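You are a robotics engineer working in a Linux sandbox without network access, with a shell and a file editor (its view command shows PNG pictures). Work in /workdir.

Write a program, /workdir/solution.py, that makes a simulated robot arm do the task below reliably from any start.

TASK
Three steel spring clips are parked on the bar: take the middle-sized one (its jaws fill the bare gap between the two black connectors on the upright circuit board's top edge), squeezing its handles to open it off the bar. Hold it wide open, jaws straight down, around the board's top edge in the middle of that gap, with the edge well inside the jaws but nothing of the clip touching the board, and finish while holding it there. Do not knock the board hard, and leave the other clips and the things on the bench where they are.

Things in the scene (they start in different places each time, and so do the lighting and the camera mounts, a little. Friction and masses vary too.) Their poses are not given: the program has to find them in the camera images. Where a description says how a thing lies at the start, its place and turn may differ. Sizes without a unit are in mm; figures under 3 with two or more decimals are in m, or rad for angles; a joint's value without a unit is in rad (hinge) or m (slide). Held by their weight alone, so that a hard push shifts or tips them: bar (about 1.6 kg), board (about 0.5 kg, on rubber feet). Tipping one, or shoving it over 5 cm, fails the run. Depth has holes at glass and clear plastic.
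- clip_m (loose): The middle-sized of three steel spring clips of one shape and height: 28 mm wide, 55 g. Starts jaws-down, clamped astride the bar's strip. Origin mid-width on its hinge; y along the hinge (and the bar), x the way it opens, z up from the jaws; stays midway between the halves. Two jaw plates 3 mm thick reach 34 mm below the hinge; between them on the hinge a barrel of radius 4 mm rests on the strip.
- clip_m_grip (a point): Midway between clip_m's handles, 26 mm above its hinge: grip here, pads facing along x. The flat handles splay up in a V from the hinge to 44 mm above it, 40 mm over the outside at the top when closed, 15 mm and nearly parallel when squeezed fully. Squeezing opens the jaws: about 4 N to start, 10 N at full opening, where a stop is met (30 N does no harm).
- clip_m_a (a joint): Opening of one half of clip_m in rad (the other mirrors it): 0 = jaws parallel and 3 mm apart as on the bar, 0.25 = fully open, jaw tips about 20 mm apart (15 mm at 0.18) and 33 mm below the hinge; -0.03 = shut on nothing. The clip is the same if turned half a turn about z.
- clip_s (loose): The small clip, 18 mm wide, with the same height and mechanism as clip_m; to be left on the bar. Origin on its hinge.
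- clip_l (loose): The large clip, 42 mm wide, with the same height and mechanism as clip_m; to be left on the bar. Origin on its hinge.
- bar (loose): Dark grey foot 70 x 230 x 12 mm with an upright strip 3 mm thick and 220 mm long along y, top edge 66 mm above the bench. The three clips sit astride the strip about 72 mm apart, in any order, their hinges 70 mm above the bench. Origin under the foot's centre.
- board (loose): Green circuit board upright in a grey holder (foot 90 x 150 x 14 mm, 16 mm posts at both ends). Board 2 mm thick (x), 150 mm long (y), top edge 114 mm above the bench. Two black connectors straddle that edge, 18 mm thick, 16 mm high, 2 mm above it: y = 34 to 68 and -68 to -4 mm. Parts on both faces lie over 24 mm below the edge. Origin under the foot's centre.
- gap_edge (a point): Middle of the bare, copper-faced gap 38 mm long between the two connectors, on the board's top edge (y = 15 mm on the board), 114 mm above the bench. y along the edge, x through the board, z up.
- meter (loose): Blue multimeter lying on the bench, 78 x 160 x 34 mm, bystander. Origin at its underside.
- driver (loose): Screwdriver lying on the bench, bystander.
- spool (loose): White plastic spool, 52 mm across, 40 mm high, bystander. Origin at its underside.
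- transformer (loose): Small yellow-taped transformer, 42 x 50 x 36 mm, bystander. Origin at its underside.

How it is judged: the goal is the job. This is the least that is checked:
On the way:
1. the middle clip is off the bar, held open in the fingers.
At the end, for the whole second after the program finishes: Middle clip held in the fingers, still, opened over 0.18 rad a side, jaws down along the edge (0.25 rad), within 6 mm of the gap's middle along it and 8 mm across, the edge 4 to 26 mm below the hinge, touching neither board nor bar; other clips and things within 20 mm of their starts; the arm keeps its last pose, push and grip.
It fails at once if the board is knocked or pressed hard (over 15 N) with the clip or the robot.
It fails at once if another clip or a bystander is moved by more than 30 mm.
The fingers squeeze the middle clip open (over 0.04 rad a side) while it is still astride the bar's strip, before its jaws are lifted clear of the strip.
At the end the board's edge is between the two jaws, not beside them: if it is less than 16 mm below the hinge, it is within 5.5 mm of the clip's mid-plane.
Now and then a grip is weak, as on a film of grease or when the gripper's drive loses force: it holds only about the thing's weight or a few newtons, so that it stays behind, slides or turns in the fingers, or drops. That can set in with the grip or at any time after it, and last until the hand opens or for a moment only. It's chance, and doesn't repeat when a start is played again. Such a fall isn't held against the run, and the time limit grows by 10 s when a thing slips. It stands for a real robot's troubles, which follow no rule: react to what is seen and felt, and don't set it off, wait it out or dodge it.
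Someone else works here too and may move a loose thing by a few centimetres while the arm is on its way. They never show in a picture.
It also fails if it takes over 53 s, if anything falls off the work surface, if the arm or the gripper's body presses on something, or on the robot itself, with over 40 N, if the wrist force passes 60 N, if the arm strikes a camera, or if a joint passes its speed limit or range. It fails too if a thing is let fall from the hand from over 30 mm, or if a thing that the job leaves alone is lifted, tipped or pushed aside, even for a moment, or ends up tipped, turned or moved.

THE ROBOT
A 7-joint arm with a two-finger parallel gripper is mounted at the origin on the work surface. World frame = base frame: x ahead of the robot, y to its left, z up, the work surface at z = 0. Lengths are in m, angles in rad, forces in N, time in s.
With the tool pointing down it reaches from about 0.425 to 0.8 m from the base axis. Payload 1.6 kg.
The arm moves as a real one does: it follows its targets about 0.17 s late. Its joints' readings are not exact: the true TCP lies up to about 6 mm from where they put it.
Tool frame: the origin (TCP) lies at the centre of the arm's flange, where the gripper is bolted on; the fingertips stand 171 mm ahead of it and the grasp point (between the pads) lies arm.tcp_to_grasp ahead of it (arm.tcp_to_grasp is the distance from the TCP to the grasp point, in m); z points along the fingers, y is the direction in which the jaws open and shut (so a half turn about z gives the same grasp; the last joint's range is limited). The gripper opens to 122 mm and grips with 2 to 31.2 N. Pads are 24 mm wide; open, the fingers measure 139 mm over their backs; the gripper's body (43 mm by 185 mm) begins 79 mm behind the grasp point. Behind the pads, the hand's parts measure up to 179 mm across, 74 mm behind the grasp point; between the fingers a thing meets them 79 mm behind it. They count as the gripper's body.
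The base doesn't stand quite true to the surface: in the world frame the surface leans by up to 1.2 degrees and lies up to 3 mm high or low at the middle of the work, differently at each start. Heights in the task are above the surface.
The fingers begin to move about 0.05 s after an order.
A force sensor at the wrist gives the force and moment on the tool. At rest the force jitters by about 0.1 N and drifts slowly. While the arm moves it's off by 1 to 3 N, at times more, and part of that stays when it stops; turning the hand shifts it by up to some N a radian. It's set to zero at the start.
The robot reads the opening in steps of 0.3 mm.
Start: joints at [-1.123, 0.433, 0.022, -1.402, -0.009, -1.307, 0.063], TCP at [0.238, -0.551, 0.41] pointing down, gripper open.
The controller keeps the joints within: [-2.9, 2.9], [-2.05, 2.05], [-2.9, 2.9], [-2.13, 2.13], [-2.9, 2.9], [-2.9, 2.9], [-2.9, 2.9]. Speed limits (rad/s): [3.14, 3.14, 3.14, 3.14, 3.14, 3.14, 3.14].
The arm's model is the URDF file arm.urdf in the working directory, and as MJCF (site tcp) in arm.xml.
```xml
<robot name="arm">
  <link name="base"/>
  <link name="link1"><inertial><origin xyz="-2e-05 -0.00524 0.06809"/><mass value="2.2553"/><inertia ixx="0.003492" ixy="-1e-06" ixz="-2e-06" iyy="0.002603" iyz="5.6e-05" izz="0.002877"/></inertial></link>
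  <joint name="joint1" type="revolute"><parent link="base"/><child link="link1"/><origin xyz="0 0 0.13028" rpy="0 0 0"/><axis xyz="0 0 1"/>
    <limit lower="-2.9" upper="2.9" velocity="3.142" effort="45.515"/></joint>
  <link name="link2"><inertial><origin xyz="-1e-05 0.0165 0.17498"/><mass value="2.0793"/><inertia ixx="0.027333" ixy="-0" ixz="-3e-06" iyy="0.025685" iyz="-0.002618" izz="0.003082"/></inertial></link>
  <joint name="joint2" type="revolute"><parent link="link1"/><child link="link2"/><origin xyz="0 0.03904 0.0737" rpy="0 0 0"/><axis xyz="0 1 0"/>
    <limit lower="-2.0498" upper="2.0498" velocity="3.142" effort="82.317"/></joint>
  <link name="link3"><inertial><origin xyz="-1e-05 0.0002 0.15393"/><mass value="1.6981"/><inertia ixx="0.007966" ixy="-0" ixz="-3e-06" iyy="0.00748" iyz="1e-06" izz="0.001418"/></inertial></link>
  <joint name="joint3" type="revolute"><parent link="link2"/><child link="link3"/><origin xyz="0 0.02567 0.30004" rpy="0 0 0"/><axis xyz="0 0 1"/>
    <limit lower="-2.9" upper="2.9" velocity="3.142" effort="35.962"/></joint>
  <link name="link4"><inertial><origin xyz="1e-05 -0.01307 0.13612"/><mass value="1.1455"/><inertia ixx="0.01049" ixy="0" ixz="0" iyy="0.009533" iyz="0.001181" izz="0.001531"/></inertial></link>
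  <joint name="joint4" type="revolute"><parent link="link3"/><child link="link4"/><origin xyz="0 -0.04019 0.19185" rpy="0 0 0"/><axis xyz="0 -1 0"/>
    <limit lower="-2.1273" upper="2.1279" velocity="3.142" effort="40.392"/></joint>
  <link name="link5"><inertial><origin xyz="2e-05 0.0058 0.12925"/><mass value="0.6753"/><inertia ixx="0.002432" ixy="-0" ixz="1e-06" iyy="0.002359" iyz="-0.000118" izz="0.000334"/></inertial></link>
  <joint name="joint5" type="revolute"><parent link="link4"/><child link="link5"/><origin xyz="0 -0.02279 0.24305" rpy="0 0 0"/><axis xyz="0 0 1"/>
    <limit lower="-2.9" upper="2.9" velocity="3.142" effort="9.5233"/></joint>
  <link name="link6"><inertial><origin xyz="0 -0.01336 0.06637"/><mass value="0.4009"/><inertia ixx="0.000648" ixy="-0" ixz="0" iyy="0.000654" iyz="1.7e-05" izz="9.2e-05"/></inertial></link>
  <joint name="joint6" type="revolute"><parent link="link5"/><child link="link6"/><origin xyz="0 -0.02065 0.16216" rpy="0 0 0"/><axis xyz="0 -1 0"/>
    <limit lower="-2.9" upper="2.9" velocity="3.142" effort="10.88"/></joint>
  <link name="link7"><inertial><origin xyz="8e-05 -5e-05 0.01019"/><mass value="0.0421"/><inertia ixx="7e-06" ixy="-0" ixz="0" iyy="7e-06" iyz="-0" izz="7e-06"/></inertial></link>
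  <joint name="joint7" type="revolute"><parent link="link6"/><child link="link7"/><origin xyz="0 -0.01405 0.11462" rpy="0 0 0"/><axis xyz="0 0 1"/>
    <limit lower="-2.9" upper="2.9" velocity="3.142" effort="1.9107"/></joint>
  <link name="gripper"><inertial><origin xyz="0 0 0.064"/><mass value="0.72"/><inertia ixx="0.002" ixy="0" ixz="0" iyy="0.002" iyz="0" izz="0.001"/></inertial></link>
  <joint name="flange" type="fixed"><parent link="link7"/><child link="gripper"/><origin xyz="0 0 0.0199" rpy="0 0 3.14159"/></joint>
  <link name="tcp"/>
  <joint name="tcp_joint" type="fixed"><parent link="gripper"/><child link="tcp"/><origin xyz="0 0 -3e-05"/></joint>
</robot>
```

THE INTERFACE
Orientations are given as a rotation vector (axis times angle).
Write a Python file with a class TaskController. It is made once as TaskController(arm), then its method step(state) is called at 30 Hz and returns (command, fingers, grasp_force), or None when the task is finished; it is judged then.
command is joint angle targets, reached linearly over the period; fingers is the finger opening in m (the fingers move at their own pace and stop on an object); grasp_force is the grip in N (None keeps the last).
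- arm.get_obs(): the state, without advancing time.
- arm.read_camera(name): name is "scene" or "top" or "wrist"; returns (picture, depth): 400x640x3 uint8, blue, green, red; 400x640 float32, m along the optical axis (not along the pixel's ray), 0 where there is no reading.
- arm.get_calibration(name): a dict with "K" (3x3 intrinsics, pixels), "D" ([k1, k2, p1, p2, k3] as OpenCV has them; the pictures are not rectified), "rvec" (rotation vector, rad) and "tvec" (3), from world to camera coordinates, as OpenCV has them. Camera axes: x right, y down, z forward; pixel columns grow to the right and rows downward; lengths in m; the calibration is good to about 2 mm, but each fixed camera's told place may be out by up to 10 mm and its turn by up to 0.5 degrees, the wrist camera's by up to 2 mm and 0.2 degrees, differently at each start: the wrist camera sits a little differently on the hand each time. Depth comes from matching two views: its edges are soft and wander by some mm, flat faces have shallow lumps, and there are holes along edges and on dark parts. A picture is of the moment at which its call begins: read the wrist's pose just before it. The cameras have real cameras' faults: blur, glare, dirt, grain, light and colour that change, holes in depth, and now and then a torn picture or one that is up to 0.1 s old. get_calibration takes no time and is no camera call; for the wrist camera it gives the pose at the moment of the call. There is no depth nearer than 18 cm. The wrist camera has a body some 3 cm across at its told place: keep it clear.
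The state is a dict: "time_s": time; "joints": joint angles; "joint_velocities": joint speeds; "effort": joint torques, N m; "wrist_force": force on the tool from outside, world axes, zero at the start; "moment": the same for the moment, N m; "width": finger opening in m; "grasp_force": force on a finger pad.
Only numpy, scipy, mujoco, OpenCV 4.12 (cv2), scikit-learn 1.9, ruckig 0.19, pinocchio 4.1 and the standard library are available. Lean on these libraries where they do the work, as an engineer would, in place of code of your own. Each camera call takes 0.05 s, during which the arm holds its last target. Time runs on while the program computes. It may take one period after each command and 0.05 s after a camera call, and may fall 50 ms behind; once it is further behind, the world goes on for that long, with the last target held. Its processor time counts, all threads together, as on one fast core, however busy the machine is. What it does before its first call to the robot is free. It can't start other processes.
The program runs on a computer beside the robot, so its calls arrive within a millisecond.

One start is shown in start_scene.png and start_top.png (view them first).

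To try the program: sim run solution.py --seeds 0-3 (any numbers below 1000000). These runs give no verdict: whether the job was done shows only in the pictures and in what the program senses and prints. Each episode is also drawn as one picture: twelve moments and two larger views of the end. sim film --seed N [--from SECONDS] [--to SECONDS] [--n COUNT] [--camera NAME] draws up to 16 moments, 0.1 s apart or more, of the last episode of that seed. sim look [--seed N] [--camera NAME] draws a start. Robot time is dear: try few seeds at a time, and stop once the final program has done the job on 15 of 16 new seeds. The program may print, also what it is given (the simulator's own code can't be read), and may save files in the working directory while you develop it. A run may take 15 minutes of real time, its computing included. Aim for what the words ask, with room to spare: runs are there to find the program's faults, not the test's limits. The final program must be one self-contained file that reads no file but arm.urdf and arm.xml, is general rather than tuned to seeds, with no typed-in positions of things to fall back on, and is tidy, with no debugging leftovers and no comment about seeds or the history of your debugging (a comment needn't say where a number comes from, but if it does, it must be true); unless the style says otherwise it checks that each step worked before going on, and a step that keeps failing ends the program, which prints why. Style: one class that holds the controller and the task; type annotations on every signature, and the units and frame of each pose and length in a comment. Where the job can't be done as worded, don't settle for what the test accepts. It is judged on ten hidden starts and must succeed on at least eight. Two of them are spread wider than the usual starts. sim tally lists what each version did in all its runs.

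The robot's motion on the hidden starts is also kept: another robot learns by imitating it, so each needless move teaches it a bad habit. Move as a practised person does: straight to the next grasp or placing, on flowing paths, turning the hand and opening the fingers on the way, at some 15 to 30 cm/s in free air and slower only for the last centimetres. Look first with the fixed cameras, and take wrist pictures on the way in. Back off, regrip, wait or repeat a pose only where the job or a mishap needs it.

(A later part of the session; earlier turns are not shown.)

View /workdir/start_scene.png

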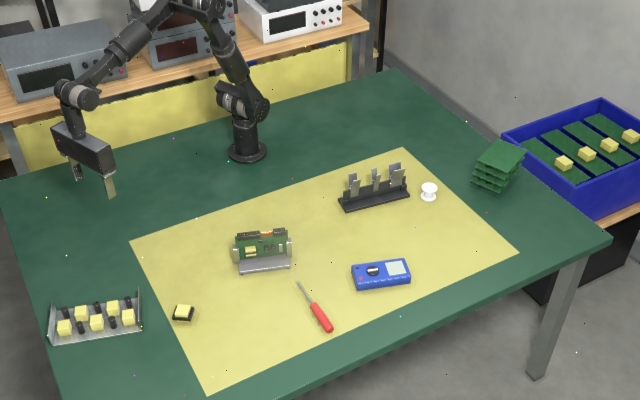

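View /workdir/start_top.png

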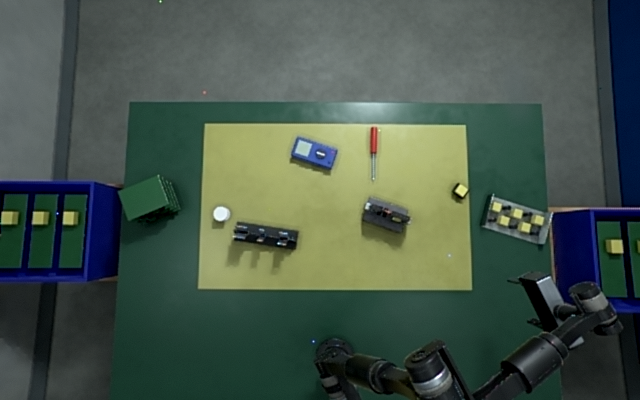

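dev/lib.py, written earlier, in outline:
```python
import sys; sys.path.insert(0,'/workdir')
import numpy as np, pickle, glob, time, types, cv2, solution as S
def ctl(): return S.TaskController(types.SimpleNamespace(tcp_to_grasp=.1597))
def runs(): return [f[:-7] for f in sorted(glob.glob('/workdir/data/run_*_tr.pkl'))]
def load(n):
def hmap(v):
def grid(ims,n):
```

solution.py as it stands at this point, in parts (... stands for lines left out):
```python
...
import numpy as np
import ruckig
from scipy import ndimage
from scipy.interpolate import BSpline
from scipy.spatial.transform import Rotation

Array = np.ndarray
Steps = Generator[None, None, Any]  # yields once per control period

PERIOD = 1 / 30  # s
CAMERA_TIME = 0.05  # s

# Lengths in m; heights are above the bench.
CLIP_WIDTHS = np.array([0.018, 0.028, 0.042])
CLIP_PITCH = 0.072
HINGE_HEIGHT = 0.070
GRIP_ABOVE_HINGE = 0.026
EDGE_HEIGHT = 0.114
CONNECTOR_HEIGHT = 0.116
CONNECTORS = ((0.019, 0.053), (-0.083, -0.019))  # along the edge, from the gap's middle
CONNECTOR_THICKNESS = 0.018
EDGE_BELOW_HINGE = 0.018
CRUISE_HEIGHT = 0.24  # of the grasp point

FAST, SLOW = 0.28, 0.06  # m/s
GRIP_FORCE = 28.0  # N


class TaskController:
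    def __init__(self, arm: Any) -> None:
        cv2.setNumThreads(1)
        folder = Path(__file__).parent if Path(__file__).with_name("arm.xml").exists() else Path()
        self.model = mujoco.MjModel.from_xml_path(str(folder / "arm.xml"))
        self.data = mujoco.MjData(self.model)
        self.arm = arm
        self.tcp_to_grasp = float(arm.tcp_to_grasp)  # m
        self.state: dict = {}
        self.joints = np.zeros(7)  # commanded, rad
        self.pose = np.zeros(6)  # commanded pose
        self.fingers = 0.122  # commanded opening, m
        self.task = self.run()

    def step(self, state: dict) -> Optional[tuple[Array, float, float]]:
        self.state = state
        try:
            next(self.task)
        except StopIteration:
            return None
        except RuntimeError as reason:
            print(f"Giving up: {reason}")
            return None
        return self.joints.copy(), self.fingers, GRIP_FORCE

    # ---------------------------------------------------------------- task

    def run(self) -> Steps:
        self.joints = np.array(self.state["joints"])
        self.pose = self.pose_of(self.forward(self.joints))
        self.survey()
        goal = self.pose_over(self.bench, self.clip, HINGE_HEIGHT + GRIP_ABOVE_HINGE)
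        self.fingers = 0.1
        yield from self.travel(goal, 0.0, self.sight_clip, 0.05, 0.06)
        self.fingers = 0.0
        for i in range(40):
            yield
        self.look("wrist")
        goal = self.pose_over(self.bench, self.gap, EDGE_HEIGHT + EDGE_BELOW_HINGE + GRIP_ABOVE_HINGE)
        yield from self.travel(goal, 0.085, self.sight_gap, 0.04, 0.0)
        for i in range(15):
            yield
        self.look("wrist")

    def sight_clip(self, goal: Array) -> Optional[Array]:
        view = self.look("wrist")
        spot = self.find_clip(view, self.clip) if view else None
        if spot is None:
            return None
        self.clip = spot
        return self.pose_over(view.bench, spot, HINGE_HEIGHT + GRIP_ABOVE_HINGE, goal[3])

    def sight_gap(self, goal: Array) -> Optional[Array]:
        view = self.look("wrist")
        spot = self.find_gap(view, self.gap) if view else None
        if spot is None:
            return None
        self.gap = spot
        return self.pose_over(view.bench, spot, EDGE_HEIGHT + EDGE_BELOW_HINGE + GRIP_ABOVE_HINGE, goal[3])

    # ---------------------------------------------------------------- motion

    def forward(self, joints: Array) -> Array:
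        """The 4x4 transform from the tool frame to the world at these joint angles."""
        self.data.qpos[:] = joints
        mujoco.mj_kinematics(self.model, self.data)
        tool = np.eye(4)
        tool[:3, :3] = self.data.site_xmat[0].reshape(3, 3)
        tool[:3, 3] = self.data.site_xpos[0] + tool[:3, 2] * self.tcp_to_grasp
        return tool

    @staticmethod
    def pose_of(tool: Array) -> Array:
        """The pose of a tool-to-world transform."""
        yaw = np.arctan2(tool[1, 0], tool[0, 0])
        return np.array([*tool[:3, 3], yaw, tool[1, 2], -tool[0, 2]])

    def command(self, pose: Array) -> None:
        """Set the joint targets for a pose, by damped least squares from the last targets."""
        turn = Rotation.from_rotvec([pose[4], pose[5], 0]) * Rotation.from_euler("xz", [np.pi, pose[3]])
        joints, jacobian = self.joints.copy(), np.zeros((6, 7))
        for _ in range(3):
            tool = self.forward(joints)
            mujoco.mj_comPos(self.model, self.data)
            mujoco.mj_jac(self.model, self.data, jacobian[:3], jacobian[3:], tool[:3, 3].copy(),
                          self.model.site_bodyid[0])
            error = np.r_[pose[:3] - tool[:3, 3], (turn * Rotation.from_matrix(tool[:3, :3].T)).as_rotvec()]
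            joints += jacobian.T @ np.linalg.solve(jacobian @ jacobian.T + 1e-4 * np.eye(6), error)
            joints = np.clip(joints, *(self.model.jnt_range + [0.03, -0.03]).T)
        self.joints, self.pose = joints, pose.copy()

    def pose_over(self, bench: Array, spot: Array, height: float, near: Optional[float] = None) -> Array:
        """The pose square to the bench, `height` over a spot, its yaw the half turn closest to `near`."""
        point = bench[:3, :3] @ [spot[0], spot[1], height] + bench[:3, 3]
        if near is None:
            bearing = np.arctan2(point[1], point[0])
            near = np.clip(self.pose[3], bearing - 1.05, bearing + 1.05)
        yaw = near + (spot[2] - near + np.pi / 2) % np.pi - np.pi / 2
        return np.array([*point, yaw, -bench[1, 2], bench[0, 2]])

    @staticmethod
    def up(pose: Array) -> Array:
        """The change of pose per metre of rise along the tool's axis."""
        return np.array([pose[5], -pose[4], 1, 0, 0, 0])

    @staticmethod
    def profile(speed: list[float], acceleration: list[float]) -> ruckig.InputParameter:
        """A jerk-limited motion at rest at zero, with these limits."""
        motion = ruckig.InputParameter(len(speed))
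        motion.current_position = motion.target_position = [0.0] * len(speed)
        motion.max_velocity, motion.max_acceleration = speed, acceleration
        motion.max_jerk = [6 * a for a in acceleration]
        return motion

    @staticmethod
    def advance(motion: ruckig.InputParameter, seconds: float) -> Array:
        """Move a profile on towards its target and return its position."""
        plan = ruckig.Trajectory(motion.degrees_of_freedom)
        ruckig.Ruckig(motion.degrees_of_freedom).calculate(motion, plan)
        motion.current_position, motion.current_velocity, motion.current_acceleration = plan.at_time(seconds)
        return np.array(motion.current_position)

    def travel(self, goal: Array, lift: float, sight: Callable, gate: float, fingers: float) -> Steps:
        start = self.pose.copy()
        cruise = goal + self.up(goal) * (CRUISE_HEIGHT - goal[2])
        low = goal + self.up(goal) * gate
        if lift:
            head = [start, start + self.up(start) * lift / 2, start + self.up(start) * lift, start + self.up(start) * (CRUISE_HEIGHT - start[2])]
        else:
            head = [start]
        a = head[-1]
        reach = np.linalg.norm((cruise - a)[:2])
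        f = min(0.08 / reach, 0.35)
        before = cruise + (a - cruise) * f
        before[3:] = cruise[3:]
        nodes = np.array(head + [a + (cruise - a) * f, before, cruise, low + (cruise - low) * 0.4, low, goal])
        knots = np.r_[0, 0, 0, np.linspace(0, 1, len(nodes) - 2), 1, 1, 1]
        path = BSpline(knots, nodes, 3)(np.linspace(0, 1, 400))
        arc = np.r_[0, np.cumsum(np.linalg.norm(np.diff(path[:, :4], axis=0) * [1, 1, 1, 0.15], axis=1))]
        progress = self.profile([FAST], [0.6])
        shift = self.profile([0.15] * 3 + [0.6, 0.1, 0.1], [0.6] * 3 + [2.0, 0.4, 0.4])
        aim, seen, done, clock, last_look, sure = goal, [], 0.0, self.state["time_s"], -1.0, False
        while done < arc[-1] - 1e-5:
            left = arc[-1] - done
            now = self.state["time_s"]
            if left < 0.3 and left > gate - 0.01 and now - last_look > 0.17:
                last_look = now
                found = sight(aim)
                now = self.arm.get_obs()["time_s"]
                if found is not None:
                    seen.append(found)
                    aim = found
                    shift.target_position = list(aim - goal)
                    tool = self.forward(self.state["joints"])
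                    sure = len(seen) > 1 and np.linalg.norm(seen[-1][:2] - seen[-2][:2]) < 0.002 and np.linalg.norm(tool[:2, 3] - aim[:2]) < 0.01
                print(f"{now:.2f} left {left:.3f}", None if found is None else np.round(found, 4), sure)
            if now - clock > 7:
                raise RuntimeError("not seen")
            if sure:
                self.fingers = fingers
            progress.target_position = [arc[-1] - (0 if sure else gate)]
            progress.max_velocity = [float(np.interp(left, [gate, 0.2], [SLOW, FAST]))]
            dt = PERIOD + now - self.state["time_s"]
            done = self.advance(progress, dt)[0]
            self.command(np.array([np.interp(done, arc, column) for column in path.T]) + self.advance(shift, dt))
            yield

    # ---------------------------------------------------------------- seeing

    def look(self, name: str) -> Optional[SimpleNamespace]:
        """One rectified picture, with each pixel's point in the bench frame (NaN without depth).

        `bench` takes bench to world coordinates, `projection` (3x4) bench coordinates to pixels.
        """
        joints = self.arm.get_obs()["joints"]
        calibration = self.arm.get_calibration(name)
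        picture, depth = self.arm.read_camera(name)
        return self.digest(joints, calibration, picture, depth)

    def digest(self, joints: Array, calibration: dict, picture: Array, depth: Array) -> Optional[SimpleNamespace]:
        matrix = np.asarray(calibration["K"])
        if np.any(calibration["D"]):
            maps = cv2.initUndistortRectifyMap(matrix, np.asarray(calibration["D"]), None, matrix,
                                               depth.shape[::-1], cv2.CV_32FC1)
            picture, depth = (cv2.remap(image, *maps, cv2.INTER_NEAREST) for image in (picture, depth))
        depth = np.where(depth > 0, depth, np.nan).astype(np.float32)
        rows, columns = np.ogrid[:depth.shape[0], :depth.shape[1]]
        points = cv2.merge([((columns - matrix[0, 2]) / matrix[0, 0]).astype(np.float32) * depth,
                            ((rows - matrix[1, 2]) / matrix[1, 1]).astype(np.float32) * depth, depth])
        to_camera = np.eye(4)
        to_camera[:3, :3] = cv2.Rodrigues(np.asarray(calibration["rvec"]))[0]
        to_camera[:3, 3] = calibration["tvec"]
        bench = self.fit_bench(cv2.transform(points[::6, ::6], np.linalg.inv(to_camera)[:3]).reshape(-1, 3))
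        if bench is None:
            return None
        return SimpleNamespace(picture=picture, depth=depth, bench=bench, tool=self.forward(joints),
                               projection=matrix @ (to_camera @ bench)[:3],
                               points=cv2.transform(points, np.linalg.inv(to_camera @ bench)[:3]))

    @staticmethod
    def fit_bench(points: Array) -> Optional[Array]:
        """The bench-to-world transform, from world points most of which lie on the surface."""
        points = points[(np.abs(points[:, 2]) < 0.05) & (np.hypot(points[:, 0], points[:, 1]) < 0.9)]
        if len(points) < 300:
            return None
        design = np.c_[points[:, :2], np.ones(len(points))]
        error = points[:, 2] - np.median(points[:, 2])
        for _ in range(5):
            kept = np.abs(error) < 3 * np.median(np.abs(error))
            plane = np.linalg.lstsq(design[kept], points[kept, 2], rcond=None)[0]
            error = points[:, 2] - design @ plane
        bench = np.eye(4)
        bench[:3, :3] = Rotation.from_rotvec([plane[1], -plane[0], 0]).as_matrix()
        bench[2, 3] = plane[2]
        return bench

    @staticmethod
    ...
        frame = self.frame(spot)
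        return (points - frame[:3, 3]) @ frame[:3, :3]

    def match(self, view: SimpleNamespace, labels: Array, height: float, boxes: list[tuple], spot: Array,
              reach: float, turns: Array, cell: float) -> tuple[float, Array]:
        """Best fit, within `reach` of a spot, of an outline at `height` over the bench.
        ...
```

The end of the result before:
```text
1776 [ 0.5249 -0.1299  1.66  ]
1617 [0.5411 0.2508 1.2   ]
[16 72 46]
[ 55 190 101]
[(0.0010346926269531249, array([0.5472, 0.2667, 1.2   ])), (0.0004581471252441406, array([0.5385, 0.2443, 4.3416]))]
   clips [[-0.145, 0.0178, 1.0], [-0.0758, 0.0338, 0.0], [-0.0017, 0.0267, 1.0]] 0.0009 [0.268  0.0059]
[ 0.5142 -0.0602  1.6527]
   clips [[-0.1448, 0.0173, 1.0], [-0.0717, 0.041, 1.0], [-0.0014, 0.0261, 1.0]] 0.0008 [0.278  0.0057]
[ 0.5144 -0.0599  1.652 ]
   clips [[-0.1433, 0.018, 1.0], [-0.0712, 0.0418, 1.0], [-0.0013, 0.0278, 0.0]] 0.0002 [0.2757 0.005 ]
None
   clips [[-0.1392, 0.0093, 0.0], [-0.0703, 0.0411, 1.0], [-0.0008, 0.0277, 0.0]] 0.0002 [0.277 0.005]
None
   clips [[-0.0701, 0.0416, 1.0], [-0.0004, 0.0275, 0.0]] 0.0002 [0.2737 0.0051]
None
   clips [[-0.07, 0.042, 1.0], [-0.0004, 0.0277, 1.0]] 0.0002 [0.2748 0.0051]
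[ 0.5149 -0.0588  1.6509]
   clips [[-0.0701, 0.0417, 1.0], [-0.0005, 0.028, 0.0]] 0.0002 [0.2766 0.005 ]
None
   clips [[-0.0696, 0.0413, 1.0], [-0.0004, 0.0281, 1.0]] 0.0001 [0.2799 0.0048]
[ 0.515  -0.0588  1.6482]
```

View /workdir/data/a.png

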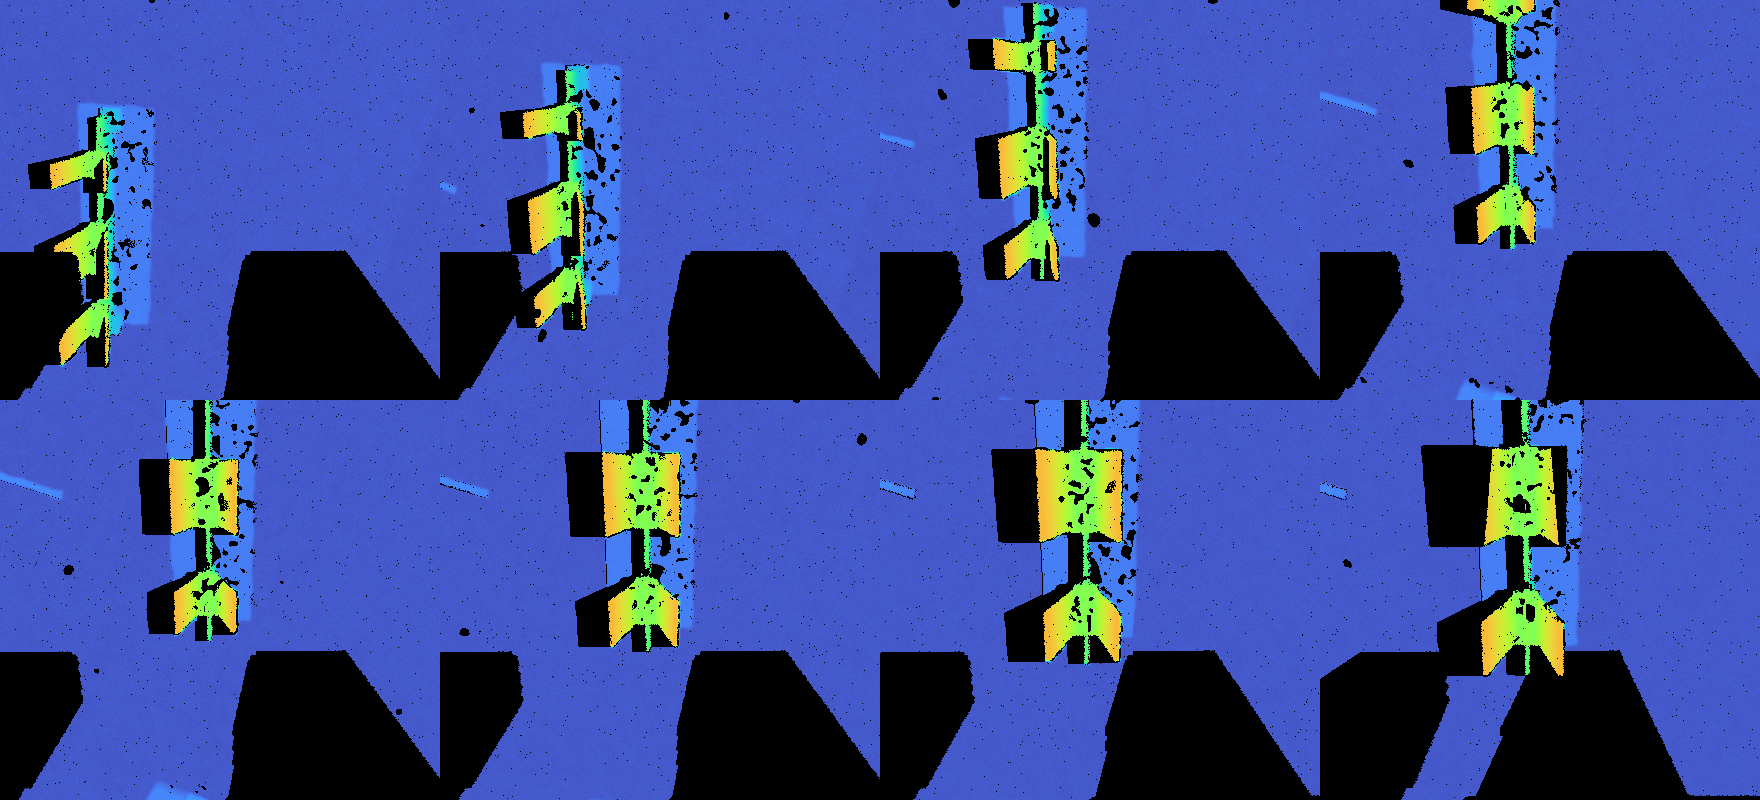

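```bash
cd /workdir; cp solution.py dev/sol_v1.py; python3 - <<'E'
s=open('solution.py').read()
head=s[:s.index('PERIOD = ')].replace("from scipy.interpolate import BSpline\n","from scipy.optimize import least_squares\n")
head=head.replace('''A `spot`''','''  clip    origin mid-width on the hinge, x along the hinge, z towards the jaw tips; when the clip
          sits square in the fingers its axes are the tool's.
A `spot`''')
keep1=s[s.index('    def forward('):s.index('    def command(')]
digest=s[s.index('    def digest('):s.index('    def match(')]
new=head+'''PERIOD = 1 / 30  # s
CAMERA_TIME = 0.05  # s

# The things, in m; heights are above the bench.
CLIP_WIDTH = 0.028
CLIP_PITCH = 0.072
HINGE_HEIGHT = 0.070
GRIP_ABOVE_HINGE = 0.026
HANDLE_RISE = 0.0035  # of the handles' tips as they are squeezed upright
EDGE_HEIGHT = 0.114
CONNECTOR_HEIGHT = 0.116
CONNECTORS = ((0.019, 0.053), (-0.083, -0.019))  # along the edge, from the gap's middle
CONNECTOR_THICKNESS = 0.018
GAP_FROM_CENTRE = 0.015

# The plan, in m.
EDGE_BELOW_HINGE = 0.018
CRUISE_HEIGHT = 0.235  # of the grasp point
CLIP_GATE, GAP_GATE = 0.045, 0.035  # the last, straight part of each way in
LOOKING_WIDTH, READY_WIDTH = 0.100, 0.062  # finger openings
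SQUEEZED_WIDTH = (0.012, 0.018)  # finger opening on a wide open clip
GRIP_FORCE = 28.0  # N

# Limits of a stroke: speed, acceleration, deceleration, jerk (m, s). Braking is gentle because
# the base joint rattles in its play after a sharp stop.
TRAVEL = (0.28, 0.6, 0.3, 0.9)
RISE = (0.22, 0.7, 0.5, 3.0)
SINK = (0.10, 0.2, 0.12, 0.5)
CREEP = (0.045, 0.2, 0.15, 0.8)
ADJUST = (0.10, 0.2, 0.2, 0.4)


class TaskController:
    def __init__(self, arm: Any) -> None:
        cv2.setNumThreads(1)
        folder = Path(__file__).parent if Path(__file__).with_name("arm.xml").exists() else Path()
        self.model = mujoco.MjModel.from_xml_path(str(folder / "arm.xml"))
        self.data = mujoco.MjData(self.model)
        self.arm = arm
        self.tcp_to_grasp = float(arm.tcp_to_grasp)  # m
        self.state: dict = {}
        self.joints = np.zeros(7)  # commanded, rad
        self.pose = np.zeros(6)  # commanded pose
        self.aim = np.zeros(6)  # the pose at which all strokes under way will end
        self.strokes: list[tuple[float, ruckig.Trajectory, Array]] = []  # start (s), 0 to 1, change of pose
        self.lead = 0.0  # s by which the next command runs ahead
        self.fingers = LOOKING_WIDTH  # commanded opening, m
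        self.bench = np.eye(4)  # bench to world
        self.slots: list[Array] = []  # spots of the clips, the likeliest middle one first
        self.clip = np.zeros(3)  # spot of the middle clip on the bar
        self.gap = np.zeros(3)  # spot of the gap's middle, yaw towards the short connector
        self.held = np.zeros(5)  # the clip in the tool frame: hinge x, y, z, turn about y, about x
        self.task = self.run()

    def step(self, state: dict) -> Optional[tuple[Array, float, float]]:
        self.state = state
        try:
            next(self.task)
        except StopIteration:
            return None
        except RuntimeError as reason:
            print(f"Giving up: {reason}")
            return None
        self.command(self.planned(self.now() + PERIOD + self.lead))
        self.lead = 0.0
        return self.joints.copy(), self.fingers, GRIP_FORCE

    # ---------------------------------------------------------------- task

    def run(self) -> Steps:
        self.joints = np.array(self.state["joints"])
        self.pose = self.aim = self.pose_of(self.forward(self.joints))
        self.survey()
        for _ in range(4):
            yield from self.take_clip()
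            if (yield from self.straddle_edge()):
                print(f"Holding the clip open around the edge at {self.now():.1f} s.")
                return
            print(f"The clip slipped at {self.now():.1f} s.")
            yield from self.recover()
        raise RuntimeError("the clip keeps slipping")

    def recover(self) -> Steps:
        self.halt()
        for _ in range(8):
            yield from self.wait(0.1)
            view = yield from self.wrist_view()
            print(self.now(), self.state["width"], self.state["grasp_force"], self.find_held(view))
        self.look("top"); self.look("scene")
        raise RuntimeError("slip")

    def take_clip(self) -> Steps:
        """Come down over the middle clip's handles and squeeze it wide open on the bar."""
        for self.clip in self.slots + self.slots[:1]:
            self.fingers = LOOKING_WIDTH
            goal = self.pose_over(self.clip, HINGE_HEIGHT + GRIP_ABOVE_HINGE)
            if not (yield from self.line_up(goal, CLIP_GATE, 0.005, self.sight_clip)):
                continue
            self.fingers = READY_WIDTH
            if not (yield from self.go_in(CLIP_GATE, SINK, 0.006, self.sight_clip)):
                continue
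            for _ in range(3):
                if (yield from self.squeeze()):
                    return
                self.fingers = READY_WIDTH
                yield from self.wait(self.stroke(-HANDLE_RISE * self.up(), RISE) - self.now() + 0.3)
            raise RuntimeError("the fingers cannot squeeze the clip open")
        raise RuntimeError("cannot find and reach the middle clip")

    def squeeze(self) -> Steps:
        """Close on the handles, rising with their tips; True if the clip is then wide open."""
        self.fingers = 0.0
        self.stroke(HANDLE_RISE * self.up(), RISE)
        deadline = self.now() + 1.0
        while self.now() < deadline:
            yield
            if self.squeezed() and self.state["grasp_force"] > GRIP_FORCE / 2:
                self.held = np.array([0, 0, GRIP_ABOVE_HINGE + HANDLE_RISE, 0, 0])
                return True
        return False

    def squeezed(self) -> bool:
        return SQUEEZED_WIDTH[0] < self.state["width"] < SQUEEZED_WIDTH[1]

    def straddle_edge(self) -> Steps:
        """Carry the open clip to the gap and lower it around the edge; False if it slips away."""
        for _ in range(4):
            if (yield from self.line_up(self.pose_at_gap(), GAP_GATE, 0.002, self.sight_gap)):
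                if (yield from self.go_in(GAP_GATE, CREEP, 0.003, self.sight_gap)):
                    if (yield from self.confirm()):
                        return True
                    self.stroke(GAP_GATE * self.up(), RISE)
            if self.slipped():
                return False
        raise RuntimeError("cannot get the clip around the board's edge")

    def slipped(self) -> bool:
        return self.fingers == 0 and not self.squeezed()

    def line_up(self, goal: Array, gate: float, tolerance: float, sight: Callable) -> Steps:
        """Travel to `gate` above a goal pose, correcting it by wrist pictures on the way in.

        True once two pictures agree and the hand is within `tolerance` of the line down to the goal.
        """
        arrival = self.travel(goal + gate * self.up(goal))
        sightings: list[Array] = []
        deadline = arrival + 2.0
        while self.now() < deadline and not self.slipped():
            if self.now() < arrival - 0.85:
                yield
                continue
            found = yield from sight(False)
            if found is not None:
                sightings = [old for old in sightings[-3:] if np.linalg.norm((old - found)[:3]) < 0.002] + [found]
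            if len(sightings) < 2:
                continue
            change = np.mean(sightings, axis=0) + gate * self.up(goal) - self.aim
            if self.length(change) > 0.001:
                deadline = min(max(deadline, self.stroke(change, ADJUST) + 2.0), arrival + 6.0)
            offset = self.offset(self.forward(self.state["joints"])[:3, 3])
            pending = self.offset(self.pose[:3])
            print(f"{self.now():.2f} {self.now() - arrival:.2f}", sightings[-1], offset * 1000, pending * 1000)
            if max(np.hypot(*offset[:2]), np.hypot(*pending[:2])) < tolerance and pending[2] < 0.025 and found is not None:
                return True
        return False

    def go_in(self, gate: float, limits: tuple, tolerance: float, sight: Callable) -> Steps:
        """Go straight down by `gate`; back out and return False on a touch or if the goal has moved."""
        above, rest = self.aim.copy(), np.array(self.state["wrist_force"])
        end = self.stroke(-gate * self.up(), limits) + 0.15
        while self.now() < end:
            found = yield from sight(True)
            moved = found is not None and np.hypot(*self.offset(found[:3])[:2]) > tolerance
            push = np.array(self.state["wrist_force"]) - rest
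            print(f"{self.now():.2f} in", found, self.offset(self.forward(self.state["joints"])[:3, 3]) * 1000, push.round(1))
            if moved or np.linalg.norm(push) > 5.0 or self.slipped():
                self.halt()
                yield from self.wait(self.stroke(max(above[2] - self.aim[2], 0) * self.up(), RISE) - self.now())
                return False
        return True

    def confirm(self) -> Steps:
        """Check that the hand has come to rest with the clip seen in place around the edge."""
        deadline, good = self.now() + 2.0, 0
        while self.now() < deadline and not self.slipped():
            found = yield from self.sight_gap(True)
            tool = self.forward(self.state["joints"])[:3, 3]
            still = np.abs(self.state["joint_velocities"]).max() < 0.02
            good = good + 1 if found is not None and still and np.linalg.norm(found[:3] - tool) < 0.0025 else 0
            print(f"{self.now():.2f} end", None if found is None else (found[:3] - tool) * 1000, still, self.held)
            if good == 2:
                return True
        return False

    def sight_clip(self, close: bool) -> Steps:
        """Take a wrist picture; return the pose that grips the parked clip, or None if it is not seen."""
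        view = yield from self.wrist_view()
        spot = self.find_clip(view, self.clip) if view else None
        if spot is None:
            return None
        self.clip, self.bench = spot, view.bench
        return self.pose_over(spot, HINGE_HEIGHT + GRIP_ABOVE_HINGE, self.aim[3])

    def sight_gap(self, close: bool) -> Steps:
        """Take a wrist picture; return the pose that puts the held clip in the gap, or None."""
        view = yield from self.wrist_view()
        if view is None:
            return None
        held = self.find_held(view)
        spot = self.find_gap(view, self.gap, close)
        print("    held", held)
        if held is None or spot is None:
            return None
        self.held, self.gap, self.bench = held, spot, view.bench
        return self.pose_at_gap(self.aim[3])

    def pose_at_gap(self, near: Optional[float] = None) -> Array:
        """The pose that puts the clip, as it sits in the fingers, around the edge in the gap's middle."""
        pose = self.pose_over(self.gap, EDGE_HEIGHT, near)
        edge = self.held[:3] + self.held_turn(self.held).apply([0, 0, EDGE_BELOW_HINGE])  # tool frame
        pose[:3] -= self.turn(pose).apply(edge)
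        return pose

    # ---------------------------------------------------------------- motion

    def now(self) -> float:
        return self.arm.get_obs()["time_s"]

    def wait(self, seconds: float) -> Steps:
        end = self.now() + seconds
        while self.now() < end:
            yield

'''+keep1+'''    @staticmethod
    def turn(pose: Array) -> Rotation:
        """The rotation from the tool frame to the world in a pose."""
        return Rotation.from_rotvec([pose[4], pose[5], 0]) * Rotation.from_euler("xz", [np.pi, pose[3]])

    def up(self, pose: Optional[Array] = None) -> Array:
        """The change of pose per metre of rise off the bench."""
        return np.r_[self.bench[:3, 2], 0, 0, 0]

    def offset(self, point: Array) -> Array:
        """A world point relative to where the grasp point is heading, in the bench's axes."""
        return (point - self.aim[:3]) @ self.bench[:3, :3]

    @staticmethod
    def length(change: Array) -> float:
        """The size of a change of pose in m, a radian counting as 0.12 m."""
        return float(np.linalg.norm(change * [1, 1, 1, 0.12, 0.12, 0.12]))

    def pose_over(self, spot: Array, height: float, near: Optional[float] = None) -> Array:
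        """The pose square to the bench, `height` over a spot, its yaw the half turn closest to `near`.

        Without `near`, the yaw closest to the present one that leaves the last joint within its range.
        """
        point = self.bench[:3, :3] @ [spot[0], spot[1], height] + self.bench[:3, 3]
        if near is None:
            bearing = np.arctan2(point[1], point[0])
            near = np.clip(self.aim[3], bearing - 1.05, bearing + 1.05)
        yaw = near + (spot[2] - near + np.pi / 2) % np.pi - np.pi / 2
        return np.array([*point, yaw, -self.bench[1, 2], self.bench[0, 2]])

    def profile(self, change: Array, limits: tuple) -> ruckig.Trajectory:
        """A jerk-limited course from 0 to 1 for a change of pose."""
        speed, acceleration, deceleration, jerk = np.array(limits) / max(self.length(change), 1e-4)
        motion, course = ruckig.InputParameter(1), ruckig.Trajectory(1)
        motion.current_position, motion.target_position = [0.0], [1.0]
        motion.max_velocity, motion.max_jerk = [speed], [jerk]
        motion.max_acceleration, motion.min_acceleration = [acceleration], [-deceleration]
        ruckig.Ruckig(1).calculate(motion, course)
        return course

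    def stroke(self, change: Array, limits: tuple, start: float = 0.0) -> float:
        """Add a straight stroke, from time `start` or now, to those under way; return when it ends.

        Strokes that overlap add up to one flowing path.
        """
        start, course = max(start, self.now()), self.profile(change, limits)
        self.strokes.append((start, course, change))
        self.aim = self.aim + change
        return start + course.duration

    def planned(self, time: float) -> Array:
        """The pose that the strokes give for a time."""
        self.strokes = [stroke for stroke in self.strokes if time < stroke[0] + stroke[1].duration]
        return self.aim - sum((1 - course.at_time(max(time - start, 0))[0][0]) * change
                              for start, course, change in self.strokes)

    def halt(self) -> None:
        """Drop all strokes and stay at the pose last commanded."""
        self.strokes, self.aim = [], self.pose.copy()

    def travel(self, goal: Array) -> float:
        """Go to a pose, over the top of the things if it is far; return when the level part ends."""
        drop = self.offset(goal[:3])[2]
        level = goal - self.aim - drop * self.up()
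        if self.length(level) < 0.05:
            self.stroke(drop * self.up(), SINK)
            return self.stroke(level, ADJUST)
        rise = max(CRUISE_HEIGHT - self.aim[2], 0)
        self.stroke(rise * self.up(), RISE)
        arrival = self.stroke(level, TRAVEL, self.now() + (0.45 if rise > 0.08 else 0))
        sink = (drop - rise) * self.up()
        self.stroke(sink, SINK, arrival + 0.45 - self.profile(sink, SINK).duration)
        return arrival

    def command(self, pose: Array) -> None:
        """Set the joint targets for a pose by damped least squares; the third joint stays as it is."""
        turn, joints, jacobian = self.turn(pose), self.joints.copy(), np.zeros((6, 7))
        for _ in range(3):
            tool = self.forward(joints)
            mujoco.mj_comPos(self.model, self.data)
            mujoco.mj_jac(self.model, self.data, jacobian[:3], jacobian[3:], tool[:3, 3].copy(),
                          self.model.site_bodyid[0])
            jacobian[:, 2] = 0
            error = np.r_[pose[:3] - tool[:3, 3], (turn * Rotation.from_matrix(tool[:3, :3].T)).as_rotvec()]
            joints += jacobian.T @ np.linalg.solve(jacobian @ jacobian.T + 1e-4 * np.eye(6), error)
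            joints = np.clip(joints, *(self.model.jnt_range + [0.02, -0.02]).T)
        self.joints, self.pose = joints, pose

    # ---------------------------------------------------------------- seeing

    def wrist_view(self) -> Steps:
        """Take a wrist picture on the move, spreading the hold it causes over the commands around it."""
        yield
        self.lead = CAMERA_TIME / 2
        yield
        return self.look("wrist")

    def look(self, name: str) -> Optional[SimpleNamespace]:
        """One rectified picture, with each pixel's point in the bench frame (NaN without depth).

        `bench` and `tool` take those frames to the world, `projection` (3x4) the bench frame to pixels.
        """
        joints = self.arm.get_obs()["joints"]
        calibration = self.arm.get_calibration(name)
        picture, depth = self.arm.read_camera(name)
        return self.digest(joints, calibration, picture, depth)

'''+digest+'''    def plan(self, view: SimpleNamespace, labels: Array, spot: Array, height: float, cells: Array, cell: float) -> Array:
        """A label image as seen on the level plane at `height`, `cells` (along, across) to each side of a spot."""
        grid = np.array([[cell, 0, -cells[0] * cell], [0, cell, -cells[1] * cell], [0, 0, 0], [0, 0, 1]])
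        return cv2.warpPerspective(labels, view.projection @ self.frame(spot, height) @ grid, tuple(2 * cells + 1),
                                   flags=cv2.INTER_LINEAR | cv2.WARP_INVERSE_MAP)

    def match(self, view: SimpleNamespace, labels: Array, height: float, boxes: list[tuple], spot: Array,
              reach: float, turns: Array, cell: float) -> tuple[float, Array]:
        """Best fit, within `reach` of a spot, of an outline at `height` over the bench.

        `labels` is +1 for pixels that end at that height, -1 for those that pass it, 0 if unknown.
        `boxes` are (from, to, half width, weight), later ones painted over earlier ones.
        Returns the agreeing area in m^2 and the outline's spot.
        """
        extent = np.abs(boxes).max(axis=0)
        cells = (np.array([extent[:2].max(), extent[2]]) / cell).astype(int) + 1
        across, along = (axis * cell for axis in np.ogrid[-cells[1]:cells[1] + 1, -cells[0]:cells[0] + 1])
        template = np.zeros(2 * cells[::-1] + 1, np.float32)
        for start, end, half, weight in boxes:
            cover = (np.clip(np.minimum(along - start, end - along) / cell + 0.5, 0, 1)
                     * np.clip((half - np.abs(across)) / cell + 0.5, 0, 1))
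            template += cover * (weight - template)
        steps, best = int(reach / cell), (-np.inf, spot)
        for turn in turns:
            turned = spot + [0, 0, turn]
            plan = self.plan(view, labels, turned, height, cells + steps, cell)
            scores = (cv2.matchTemplate(np.maximum(plan, 0), template, cv2.TM_CCORR)
                      + cv2.matchTemplate(np.minimum(plan, 0), np.maximum(template, 0), cv2.TM_CCORR))
            _, score, _, place = cv2.minMaxLoc(scores * cell ** 2)
            if score > best[0]:
                best = (score, self.shifted(turned, *(np.array(place) - steps) * cell))
        return best

    def shifted(self, spot: Array, along: float, across: float = 0.0, turn: float = 0.0) -> Array:
        """A spot moved in its own frame."""
        return np.array([*(self.frame(spot) @ [along, across, 0, 1])[:2], spot[2] + turn])

    def survey(self) -> None:
        """Find the clips and the gap roughly, with the fixed cameras."""
        for _ in range(5):
            top, scene = self.look("top"), self.look("scene")
            if top and scene and self.find_things(top, scene):
                return
        raise RuntimeError("the fixed cameras do not show the bar and the board")

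    def find_things(self, top: SimpleNamespace, scene: SimpleNamespace) -> bool:
        heights = top.points[..., 2]
        labels = np.nan_to_num(np.where(heights > 0.15, -1, np.clip((heights - 0.055) / 0.02, -1, 1)))
        pitches = np.array([-1, 0, 1]) * CLIP_PITCH
        bar_boxes = ([(-0.12, 0.12, 0.045, -0.5), (-0.1, 0.1, 0.025, 0)]
                     + [(at - 0.014, at + 0.014, 0.018, 1) for at in pitches]
                     + [(at - 0.008, at + 0.008, 0.025, -1) for at in pitches[1:] - CLIP_PITCH / 2])
        board_boxes = [(-0.095, 0.095, 0.04, -1), (-0.08, 0.08, 0.016, 0), (-0.068, 0.068, 0.009, 1)]
        workspace = np.array([0.6, 0, 0])  # the middle of the arm's reach, searched 0.45 m around
        found = []
        for boxes, height in ((bar_boxes, 0.095), (board_boxes, CONNECTOR_HEIGHT)):
            _, spot = self.match(top, labels, height, boxes, workspace, 0.45, np.arange(0, np.pi, 0.13), 0.006)
            found.append(self.match(top, labels, height, boxes, spot, 0.015, np.linspace(-0.09, 0.09, 7), 0.002))
        (bar_score, bar), (board_score, board) = found
        print(found)
        if min(bar_score, board_score) < 0.0007 or np.linalg.norm((bar - board)[:2]) < 0.06:
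            return False
        shares = np.zeros(3)
        for view in (top, scene):
            points = self.local(view.points[view.points[..., 2] > 0.078], bar)
            points = points[(np.abs(points[:, 1]) < 0.045) & (points[:, 2] < 0.135)]
            counts = np.histogram(points[:, 0], np.arange(-1.5, 2) * CLIP_PITCH)[0]
            shares += counts / max(counts.sum(), 1)
        small, middle, large = pitches[np.argsort(shares)]
        self.slots = [self.shifted(bar, at) for at in (middle, small, large)]
        gaps = [self.shifted(board + [0, 0, turn], GAP_FROM_CENTRE) for turn in (0, np.pi)]
        self.gap = max(gaps, key=lambda gap: self.match(top, labels, CONNECTOR_HEIGHT, self.connector_boxes(), gap,
                                                        0.006, np.zeros(1), 0.002)[0])
        self.bench = top.bench
        print(shares, self.slots[0], self.gap)
        return True

    @staticmethod
    def connector_boxes() -> list[tuple]:
        """The outline of the connectors' tops about the gap's middle, for `match`."""
        return [(-0.095, 0.065, 0.02, -1), (-0.09, 0.06, 0.002, 0)] + [
            (start, end, CONNECTOR_THICKNESS / 2, 1) for start, end in CONNECTORS]

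    def find_gap(self, view: SimpleNamespace, guess: Array, close: bool) -> Optional[Array]:
        """The spot of the gap's middle in a wrist view, from the connectors' tops around a guess."""
        rise = view.points[..., 2] - CONNECTOR_HEIGHT
        in_clip = np.abs(self.clip_points(view, self.held)) < [0.017, 0.016, 0.04]
        labels = (np.abs(rise) < 0.003).astype(np.float32) - (rise < -0.006)
        labels[in_clip[..., 0] & in_clip[..., 1] & in_clip[..., 2]] = 0
        spot = self.fit_connectors(view, labels, guess) if close else None
        if spot is None:
            turns = np.linspace(-0.24, 0.24, 5)
            _, spot = self.match(view, labels, CONNECTOR_HEIGHT, self.connector_boxes(), guess, 0.07,
                                 turns if close else np.r_[turns, turns + np.pi], 0.004)
            spot = self.fit_connectors(view, labels, spot, 0.0002 if close else 0.00045)
        return spot

    def fit_connectors(self, view: SimpleNamespace, labels: Array, guess: Array, least: float = 0.0002) -> Optional[Array]:
        """Refine the gap's spot so that the connectors' outline parts the +1 labels from the -1 ones.

        None unless it does so cleanly, with `least` m^2 of the tops seen.
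        """
        cell, cells = 0.0008, np.array([120, 28])
        plan = self.plan(view, labels, guess, CONNECTOR_HEIGHT, cells, cell)
        rows, columns = np.nonzero(np.abs(plan) > 0.7)
        along, across, signs = (columns - cells[0]) * cell, (rows - cells[1]) * cell, np.sign(plan[rows, columns])

        def outside(move: Array) -> Array:
            x = along - move[0] + move[2] * across
            y = np.abs(across - move[1] - move[2] * along)
            ends = np.minimum(*[np.maximum(start - x, x - end) for start, end in CONNECTORS])
            bare_edge = (signs > 0) & (y < 0.002) & (ends > 0)
            return np.where(bare_edge, -0.002, np.maximum(ends, y - CONNECTOR_THICKNESS / 2))

        near = (outside(np.zeros(3)) < 0.008) | (signs > 0)
        along, across, signs = along[near], across[near], signs[near]
        tops = np.sum(signs > 0)
        if tops * cell ** 2 < least:
            return None
        move = least_squares(lambda move: np.r_[np.maximum(signs * outside(move) + 0.001, 0), move * [0.3, 0.3, 0.02]],
                             np.zeros(3), x_scale=[0.001, 0.001, 0.02], loss="soft_l1", f_scale=0.001, max_nfev=12,
                             xtol=1e-3, ftol=1e-3).x
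        wrong = np.sum(signs * outside(move) > 0.0015)
        print("    gap", round(tops * cell ** 2 * 1e6), wrong / tops, move, self.shifted(guess, *move))
        return self.shifted(guess, *move) if wrong < 0.05 * tops else None

    @staticmethod
    def held_turn(held: Array) -> Rotation:
        """The rotation from the clip frame to the tool frame."""
        return Rotation.from_euler("yx", held[3:])

    def clip_points(self, view: SimpleNamespace, held: Array) -> Array:
        """A wrist view's points in the frame of a clip that sits so in the fingers."""
        clip = np.eye(4)
        clip[:3, :3], clip[:3, 3] = self.held_turn(held).as_matrix(), held[:3]
        return cv2.transform(view.points, (np.linalg.inv(view.tool @ clip) @ view.bench)[:3])

    @staticmethod
    def clip_distance(points: Array, opening: float) -> Array:
        """Signed distance from clip-frame points to the surface of the clip, each half open by `opening` rad."""
        side, down = np.abs(points[:, 1]), points[:, 2]
        section = np.hypot(side, down) - 0.004  # the barrel
        for angle, start, end in ((opening, 0.0, 0.034), (opening - 0.273, -0.046, 0.0)):  # jaw, handle
            out = side * np.cos(angle) - down * np.sin(angle) - (0.003 if start == 0 else 0.006)
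            along = side * np.sin(angle) + down * np.cos(angle)
            section = np.minimum(section, np.maximum(np.abs(out) - 0.0015, np.maximum(start - along, along - end)))
        return np.maximum(section, np.abs(points[:, 0]) - CLIP_WIDTH / 2)

    def find_held(self, view: SimpleNamespace) -> Optional[Array]:
        """How the wide open clip sits in the fingers (as `self.held`), or None if it is not seen there."""
        points = self.clip_points(view, np.zeros(5))[150:, 200:400].reshape(-1, 3)
        heights = view.points[150:, 200:400, 2].ravel()
        points = points[(np.abs(points[:, 0]) < 0.045) & (np.abs(points[:, 1]) < 0.018) & (points[:, 2] < 0.1)
                        & (heights > CONNECTOR_HEIGHT + 0.003)]
        if len(points) < 60:
            return None
        points = points[::len(points) // 400 + 1]

        def distances(held: Array) -> Array:
            return self.clip_distance(self.held_turn(held).apply(points - held[:3], inverse=True), 0.26)

        held = least_squares(lambda held: np.r_[distances(held), (held - self.held) * [0.1, 0.1, 0.1, 0.005, 0.05]],
                             self.held, x_scale=[0.001, 0.001, 0.001, 0.03, 0.03], loss="soft_l1", f_scale=0.0005,
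                             max_nfev=15, xtol=1e-3, ftol=1e-3).x
        share = np.mean(np.abs(distances(held)) < 0.0012)
        print("    n", len(points), share)
        return held if share > 0.65 else None

    def find_clip(self, view: SimpleNamespace, guess: Array) -> Optional[Array]:
        """The spot of the middle clip on the bar in a wrist view, searched for around a guess."""
        heights = view.points[..., 2]
        handles = view.points[(heights > 0.082) & (heights < 0.109)]
        points = self.local(handles, guess)
        points = points[(np.abs(points[:, 0]) < 0.22) & (np.abs(points[:, 1]) < 0.11)]
        if len(points) < 150:
            return None
        # Each point of a handle's inner face votes for the two lines the strip could lie on.
        few, best = points[::len(points) // 1500 + 1], (0.0, 0.0, 0.0)
        for turn in np.arange(-0.3, 0.3, 0.02):
            across = few[:, 1] * np.cos(turn) - few[:, 0] * np.sin(turn)
            left, right = (np.convolve(np.histogram(across + side * self.splay(few[:, 2]), 120, (-0.09, 0.09))[0],
                                       np.ones(3), "same") for side in (-1, 1))
            best = max(best, ((left * right).max(), turn, ((left * right).argmax() - 59.5) * 0.0015))
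        line = self.shifted(guess + [0, 0, best[1]], 0, best[2])
        for tolerance in (0.004, 0.003, 0.002):
            points = self.local(handles, line)
            error = np.abs(points[:, 1]) - self.splay(points[:, 2])
            kept = (np.abs(error) < tolerance) & (np.abs(points[:, 0]) < 0.22)
            along, error, sides = points[kept, 0], error[kept], np.sign(points[kept, 1])
            if min(np.sum(sides > 0), np.sum(sides < 0)) < 50:
                return None
            across, turn, _ = np.linalg.lstsq(np.c_[sides, sides * along, np.ones(len(sides))], error, rcond=None)[0]
            line = self.shifted(line, 0, across, turn)
        # Along that line the points fall into one run per clip.
        counts, edges = np.histogram(along, 440, (-0.22, 0.22))
        counts = ndimage.uniform_filter1d(counts.astype(float), 3)
        runs = ndimage.label(ndimage.binary_closing(counts > np.percentile(counts[counts > 0], 85) / 4, np.ones(5)))[0]
        clips = []
        for (run,) in ndimage.find_objects(runs):
            low, high = np.percentile(along[(along > edges[run.start] - 0.001) & (along < edges[run.stop] + 0.001)], [4, 96])
            clips.append(((low + high) / 2, (high - low) / 0.92 + 0.001))
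        # A run of the right width could be the large clip half hidden, unless both its ends are seen.
        large_seen = any(width > CLIP_WIDTH + 0.008 for _, width in clips)
        middle = [centre for centre, width in clips if abs(width - CLIP_WIDTH) < 0.004 and (large_seen or all(
            self.see_through(view, line, centre + side * (width / 2 + 0.004)) for side in (-1, 1)))]
        return self.shifted(line, middle[0]) if len(middle) == 1 else None

    @staticmethod
    def splay(height: Array) -> Array:
        """Distance from a parked clip's mid-plane to its handle's inner face, at a height over the bench."""
        return 0.0047 + 0.28 * (height - HINGE_HEIGHT)

    def see_through(self, view: SimpleNamespace, line: Array, along: float) -> bool:
        """Whether the camera sees past the place where handles would be, this far along the bar's line."""
        heights = np.tile(np.linspace(0.090, 0.113, 12), 2)
        across = np.repeat([-1, 1], 12) * (self.splay(heights) + 0.002)
        pixels = np.c_[np.full(24, along), across, heights, np.ones(24)] @ (view.projection @ self.frame(line)).T
        depths = ndimage.map_coordinates(view.depth, (pixels[:, 1::-1] / pixels[:, 2:]).T, order=0, cval=np.nan)
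        return np.sum(depths > pixels[:, 2] + 0.008) >= 3
'''
open('solution.py','w').write(new)
E
cat > dev/v9.py <<'E'
from lib import *
c=ctl()
for n in runs()[-2:]:
    log,tr=load(n); t=time.process_time(); c.find_things(*[c.digest(l[2]['joints'],*l[3:]) for l in log[:2]]); c.clip=c.slots[0]; print(time.process_time()-t)
    c.held=np.array([0,0,.0295,0,0])
    for l in log[2:]:
        t=time.process_time();v=c.digest(l[2]['joints'],*l[3:])
        if l[2]['width']>.03: print(c.find_clip(v,c.clip),time.process_time()-t)
        else:
            h=c.find_held(v); t1=time.process_time(); g=c.find_gap(v,c.gap,l is log[-1]); print(v.tool[2,3].round(3),h,g,round(t1-t,3),round(time.process_time()-t1,3))
            if g is not None: c.gap=g
E
python3 dev/v9.py
```

```text
[(0.001775768818333745, array([ 0.5249, -0.1299,  1.66  ])), (0.0015927038621157408, array([0.5411, 0.2508, 1.2   ]))]
[0.2784 1.0864 0.6352] [ 0.5185 -0.0581  1.66  ] [0.5465 0.2648 1.2   ]
0.333075982
None 0.039510787000000214
[ 0.5142 -0.0602  1.6527] 0.038609718000000015
[ 0.5144 -0.0599  1.652 ] 0.03804458700000035
[ 0.5149 -0.0598  1.6518] 0.037758027000000194
[ 0.5149 -0.0592  1.6509] 0.038460377999999906
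[ 0.5149 -0.0589  1.6509] 0.03797110800000025
[ 0.5149 -0.0588  1.6509] 0.03856947600000016
[ 0.515  -0.059   1.6491] 0.04190437899999999
[ 0.515  -0.0588  1.6482] 0.03966708799999985
0.097 None None 0.014 0.017
    n 286 0.8846153846153846
0.232 [ 0.0004  0.0025  0.0324  0.18   -0.0041] None 0.054 0.019
    n 395 0.8632911392405064
0.238 [ 0.0005  0.0025  0.0324  0.1783 -0.0029] None 0.039 0.018
    n 294 0.8877551020408163
    gap 506 0.0 [-0.0003 -0.0002 -0.002 ] [0.5351 0.2903 1.198 ]
0.239 [0.0008 0.0027 0.0334 0.2806 0.0037] [0.5351 0.2903 1.198 ] 0.046 0.03
    n 307 0.8534201954397395
    gap 999 0.0 [ 0.0014  0.0009 -0.0023] [0.5348 0.2919 1.1956]
0.239 [ 0.0005  0.0022  0.033   0.2307 -0.0137] [0.5348 0.2919 1.1956] 0.048 0.04
    n 273 0.9377289377289377
    gap 1258 0.0 [ 0.0003 -0.0005 -0.0079] [0.5354 0.2921 1.1877]
0.238 [-0.0001  0.0023  0.0302 -0.0789  0.0082] [0.5354 0.2921 1.1877] 0.048 0.039
    n 277 0.9314079422382672
    gap 1103 0.0 [-0.0001  0.0002 -0.0023] [0.5351 0.292  1.1854]
0.236 [-0.0003  0.0023  0.0304 -0.07   -0.0063] [0.5351 0.292  1.1854] 0.037 0.029
    n 306 0.8856209150326797
    gap 911 0.0 [ 0.0007 -0.0006 -0.0103] [0.5359 0.2925 1.1752]
0.231 [ 0.0007  0.002   0.0327  0.2021 -0.0355] [0.5359 0.2925 1.1752] 0.043 0.034
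    n 315 0.8698412698412699
    gap 1003 0.0 [0.0002 0.0015 0.0216] [0.5347 0.2932 1.1968]
0.22 [-0.0003  0.0025  0.0308 -0.0575  0.0144] [0.5347 0.2932 1.1968] 0.035 0.035
    n 307 0.8827361563517915
    gap 976 0.0 [ 0.0001 -0.0005 -0.0122] [0.5351 0.2932 1.1846]
0.208 [ 0.0003  0.0023  0.0321  0.1254 -0.0006] [0.5351 0.2932 1.1846] 0.037 0.035
    n 380 0.9447368421052632
    gap 612 0.0 [ 0.0008 -0.     -0.0008] [0.5355 0.2939 1.1838]
0.158 [ 0.0005  0.0027  0.0289 -0.2151 -0.0615] [0.5355 0.2939 1.1838] 0.05 0.025
[(0.002000051084905863, array([ 0.5788, -0.163 ,  2.05  ])), (0.0019517913460731506, array([0.5923, 0.2455, 1.46  ]))]
[0.3483 0.7242 0.9275] [ 0.5788 -0.163   2.05  ] [0.594  0.2604 1.46  ]
0.23608969499999954
None 0.03850864600000037
[ 0.5819 -0.1839  2.0561] 0.038731018000000006
[ 0.5823 -0.184   2.0584] 0.03818104799999933
[ 0.5824 -0.1833  2.0548] 0.03774175700000004
[ 0.5827 -0.1827  2.0533] 0.03895124699999997
[ 0.5827 -0.1826  2.058 ] 0.03917938799999998
[ 0.583  -0.183   2.0555] 0.039201777000000604
[ 0.5831 -0.1829  2.0545] 0.04045224700000016
[ 0.5831 -0.183   2.0542] 0.03976029599999986
0.1 None None 0.014 0.016
    n 306 0.8954248366013072
0.236 [0.0002 0.0008 0.0323 0.1682 0.0021] None 0.035 0.016
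    n 306 0.8464052287581699
0.238 [0.0002 0.0008 0.0323 0.1794 0.0008] None 0.036 0.017
    n 311 0.864951768488746
0.24 [0.0003 0.001  0.0323 0.1724 0.0104] None 0.04 0.016
    n 300 0.8666666666666667
0.24 [0.0003 0.0014 0.0333 0.1998 0.017 ] None 0.041 0.017
    n 321 0.8629283489096573
    gap 634 0.0 [0.001  0.0021 0.0074] [0.6066 0.248  1.4674]
0.24 [0.0002 0.0011 0.0328 0.2044 0.0123] [0.6066 0.248  1.4674] 0.037 0.03
    n 320 0.85
    gap 996 0.0 [ 0.0007 -0.0007 -0.0207] [0.6074 0.2486 1.4467]
0.239 [ 0.0004  0.0009  0.0326  0.2196 -0.0033] [0.6074 0.2486 1.4467] 0.036 0.03
    n 317 0.8580441640378549
    gap 999 0.0 [-0.0003  0.0012  0.0188] [0.6061 0.2484 1.4655]
0.232 [0.0003 0.0009 0.033  0.1717 0.0009] [0.6061 0.2484 1.4655] 0.028 0.029
    n 301 0.8205980066445183
    gap 1005 0.0006365372374283895 [-0.0001 -0.0003 -0.0079] [0.6064 0.2483 1.4576]
0.22 [ 0.0009  0.0014  0.0347  0.3766 -0.0086] [0.6064 0.2483 1.4576] 0.044 0.031
    n 285 0.9333333333333333
    gap 943 0.0006788866259334691 [ 0.0005 -0.0004 -0.0023] [0.6069 0.2488 1.4553]
0.206 [-0.0004  0.0009  0.0305 -0.0511  0.0186] [0.6069 0.2488 1.4553] 0.032 0.037
    n 313 0.8913738019169329
    gap 929 0.0006887052341597796 [-0.0001 -0.     -0.0027] [0.6069 0.2486 1.4526]
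0.199 [-0.0001  0.0008  0.032   0.1161  0.0023] [0.6069 0.2486 1.4526] 0.034 0.026
    n 209 0.937799043062201
    gap 570 0.0 [ 0.0007 -0.0001  0.0032] [0.6071 0.2493 1.4558]
0.158 [ 0.0002  0.0011  0.0294 -0.1556 -0.0024] [0.6071 0.2493 1.4558] 0.036 0.02
```

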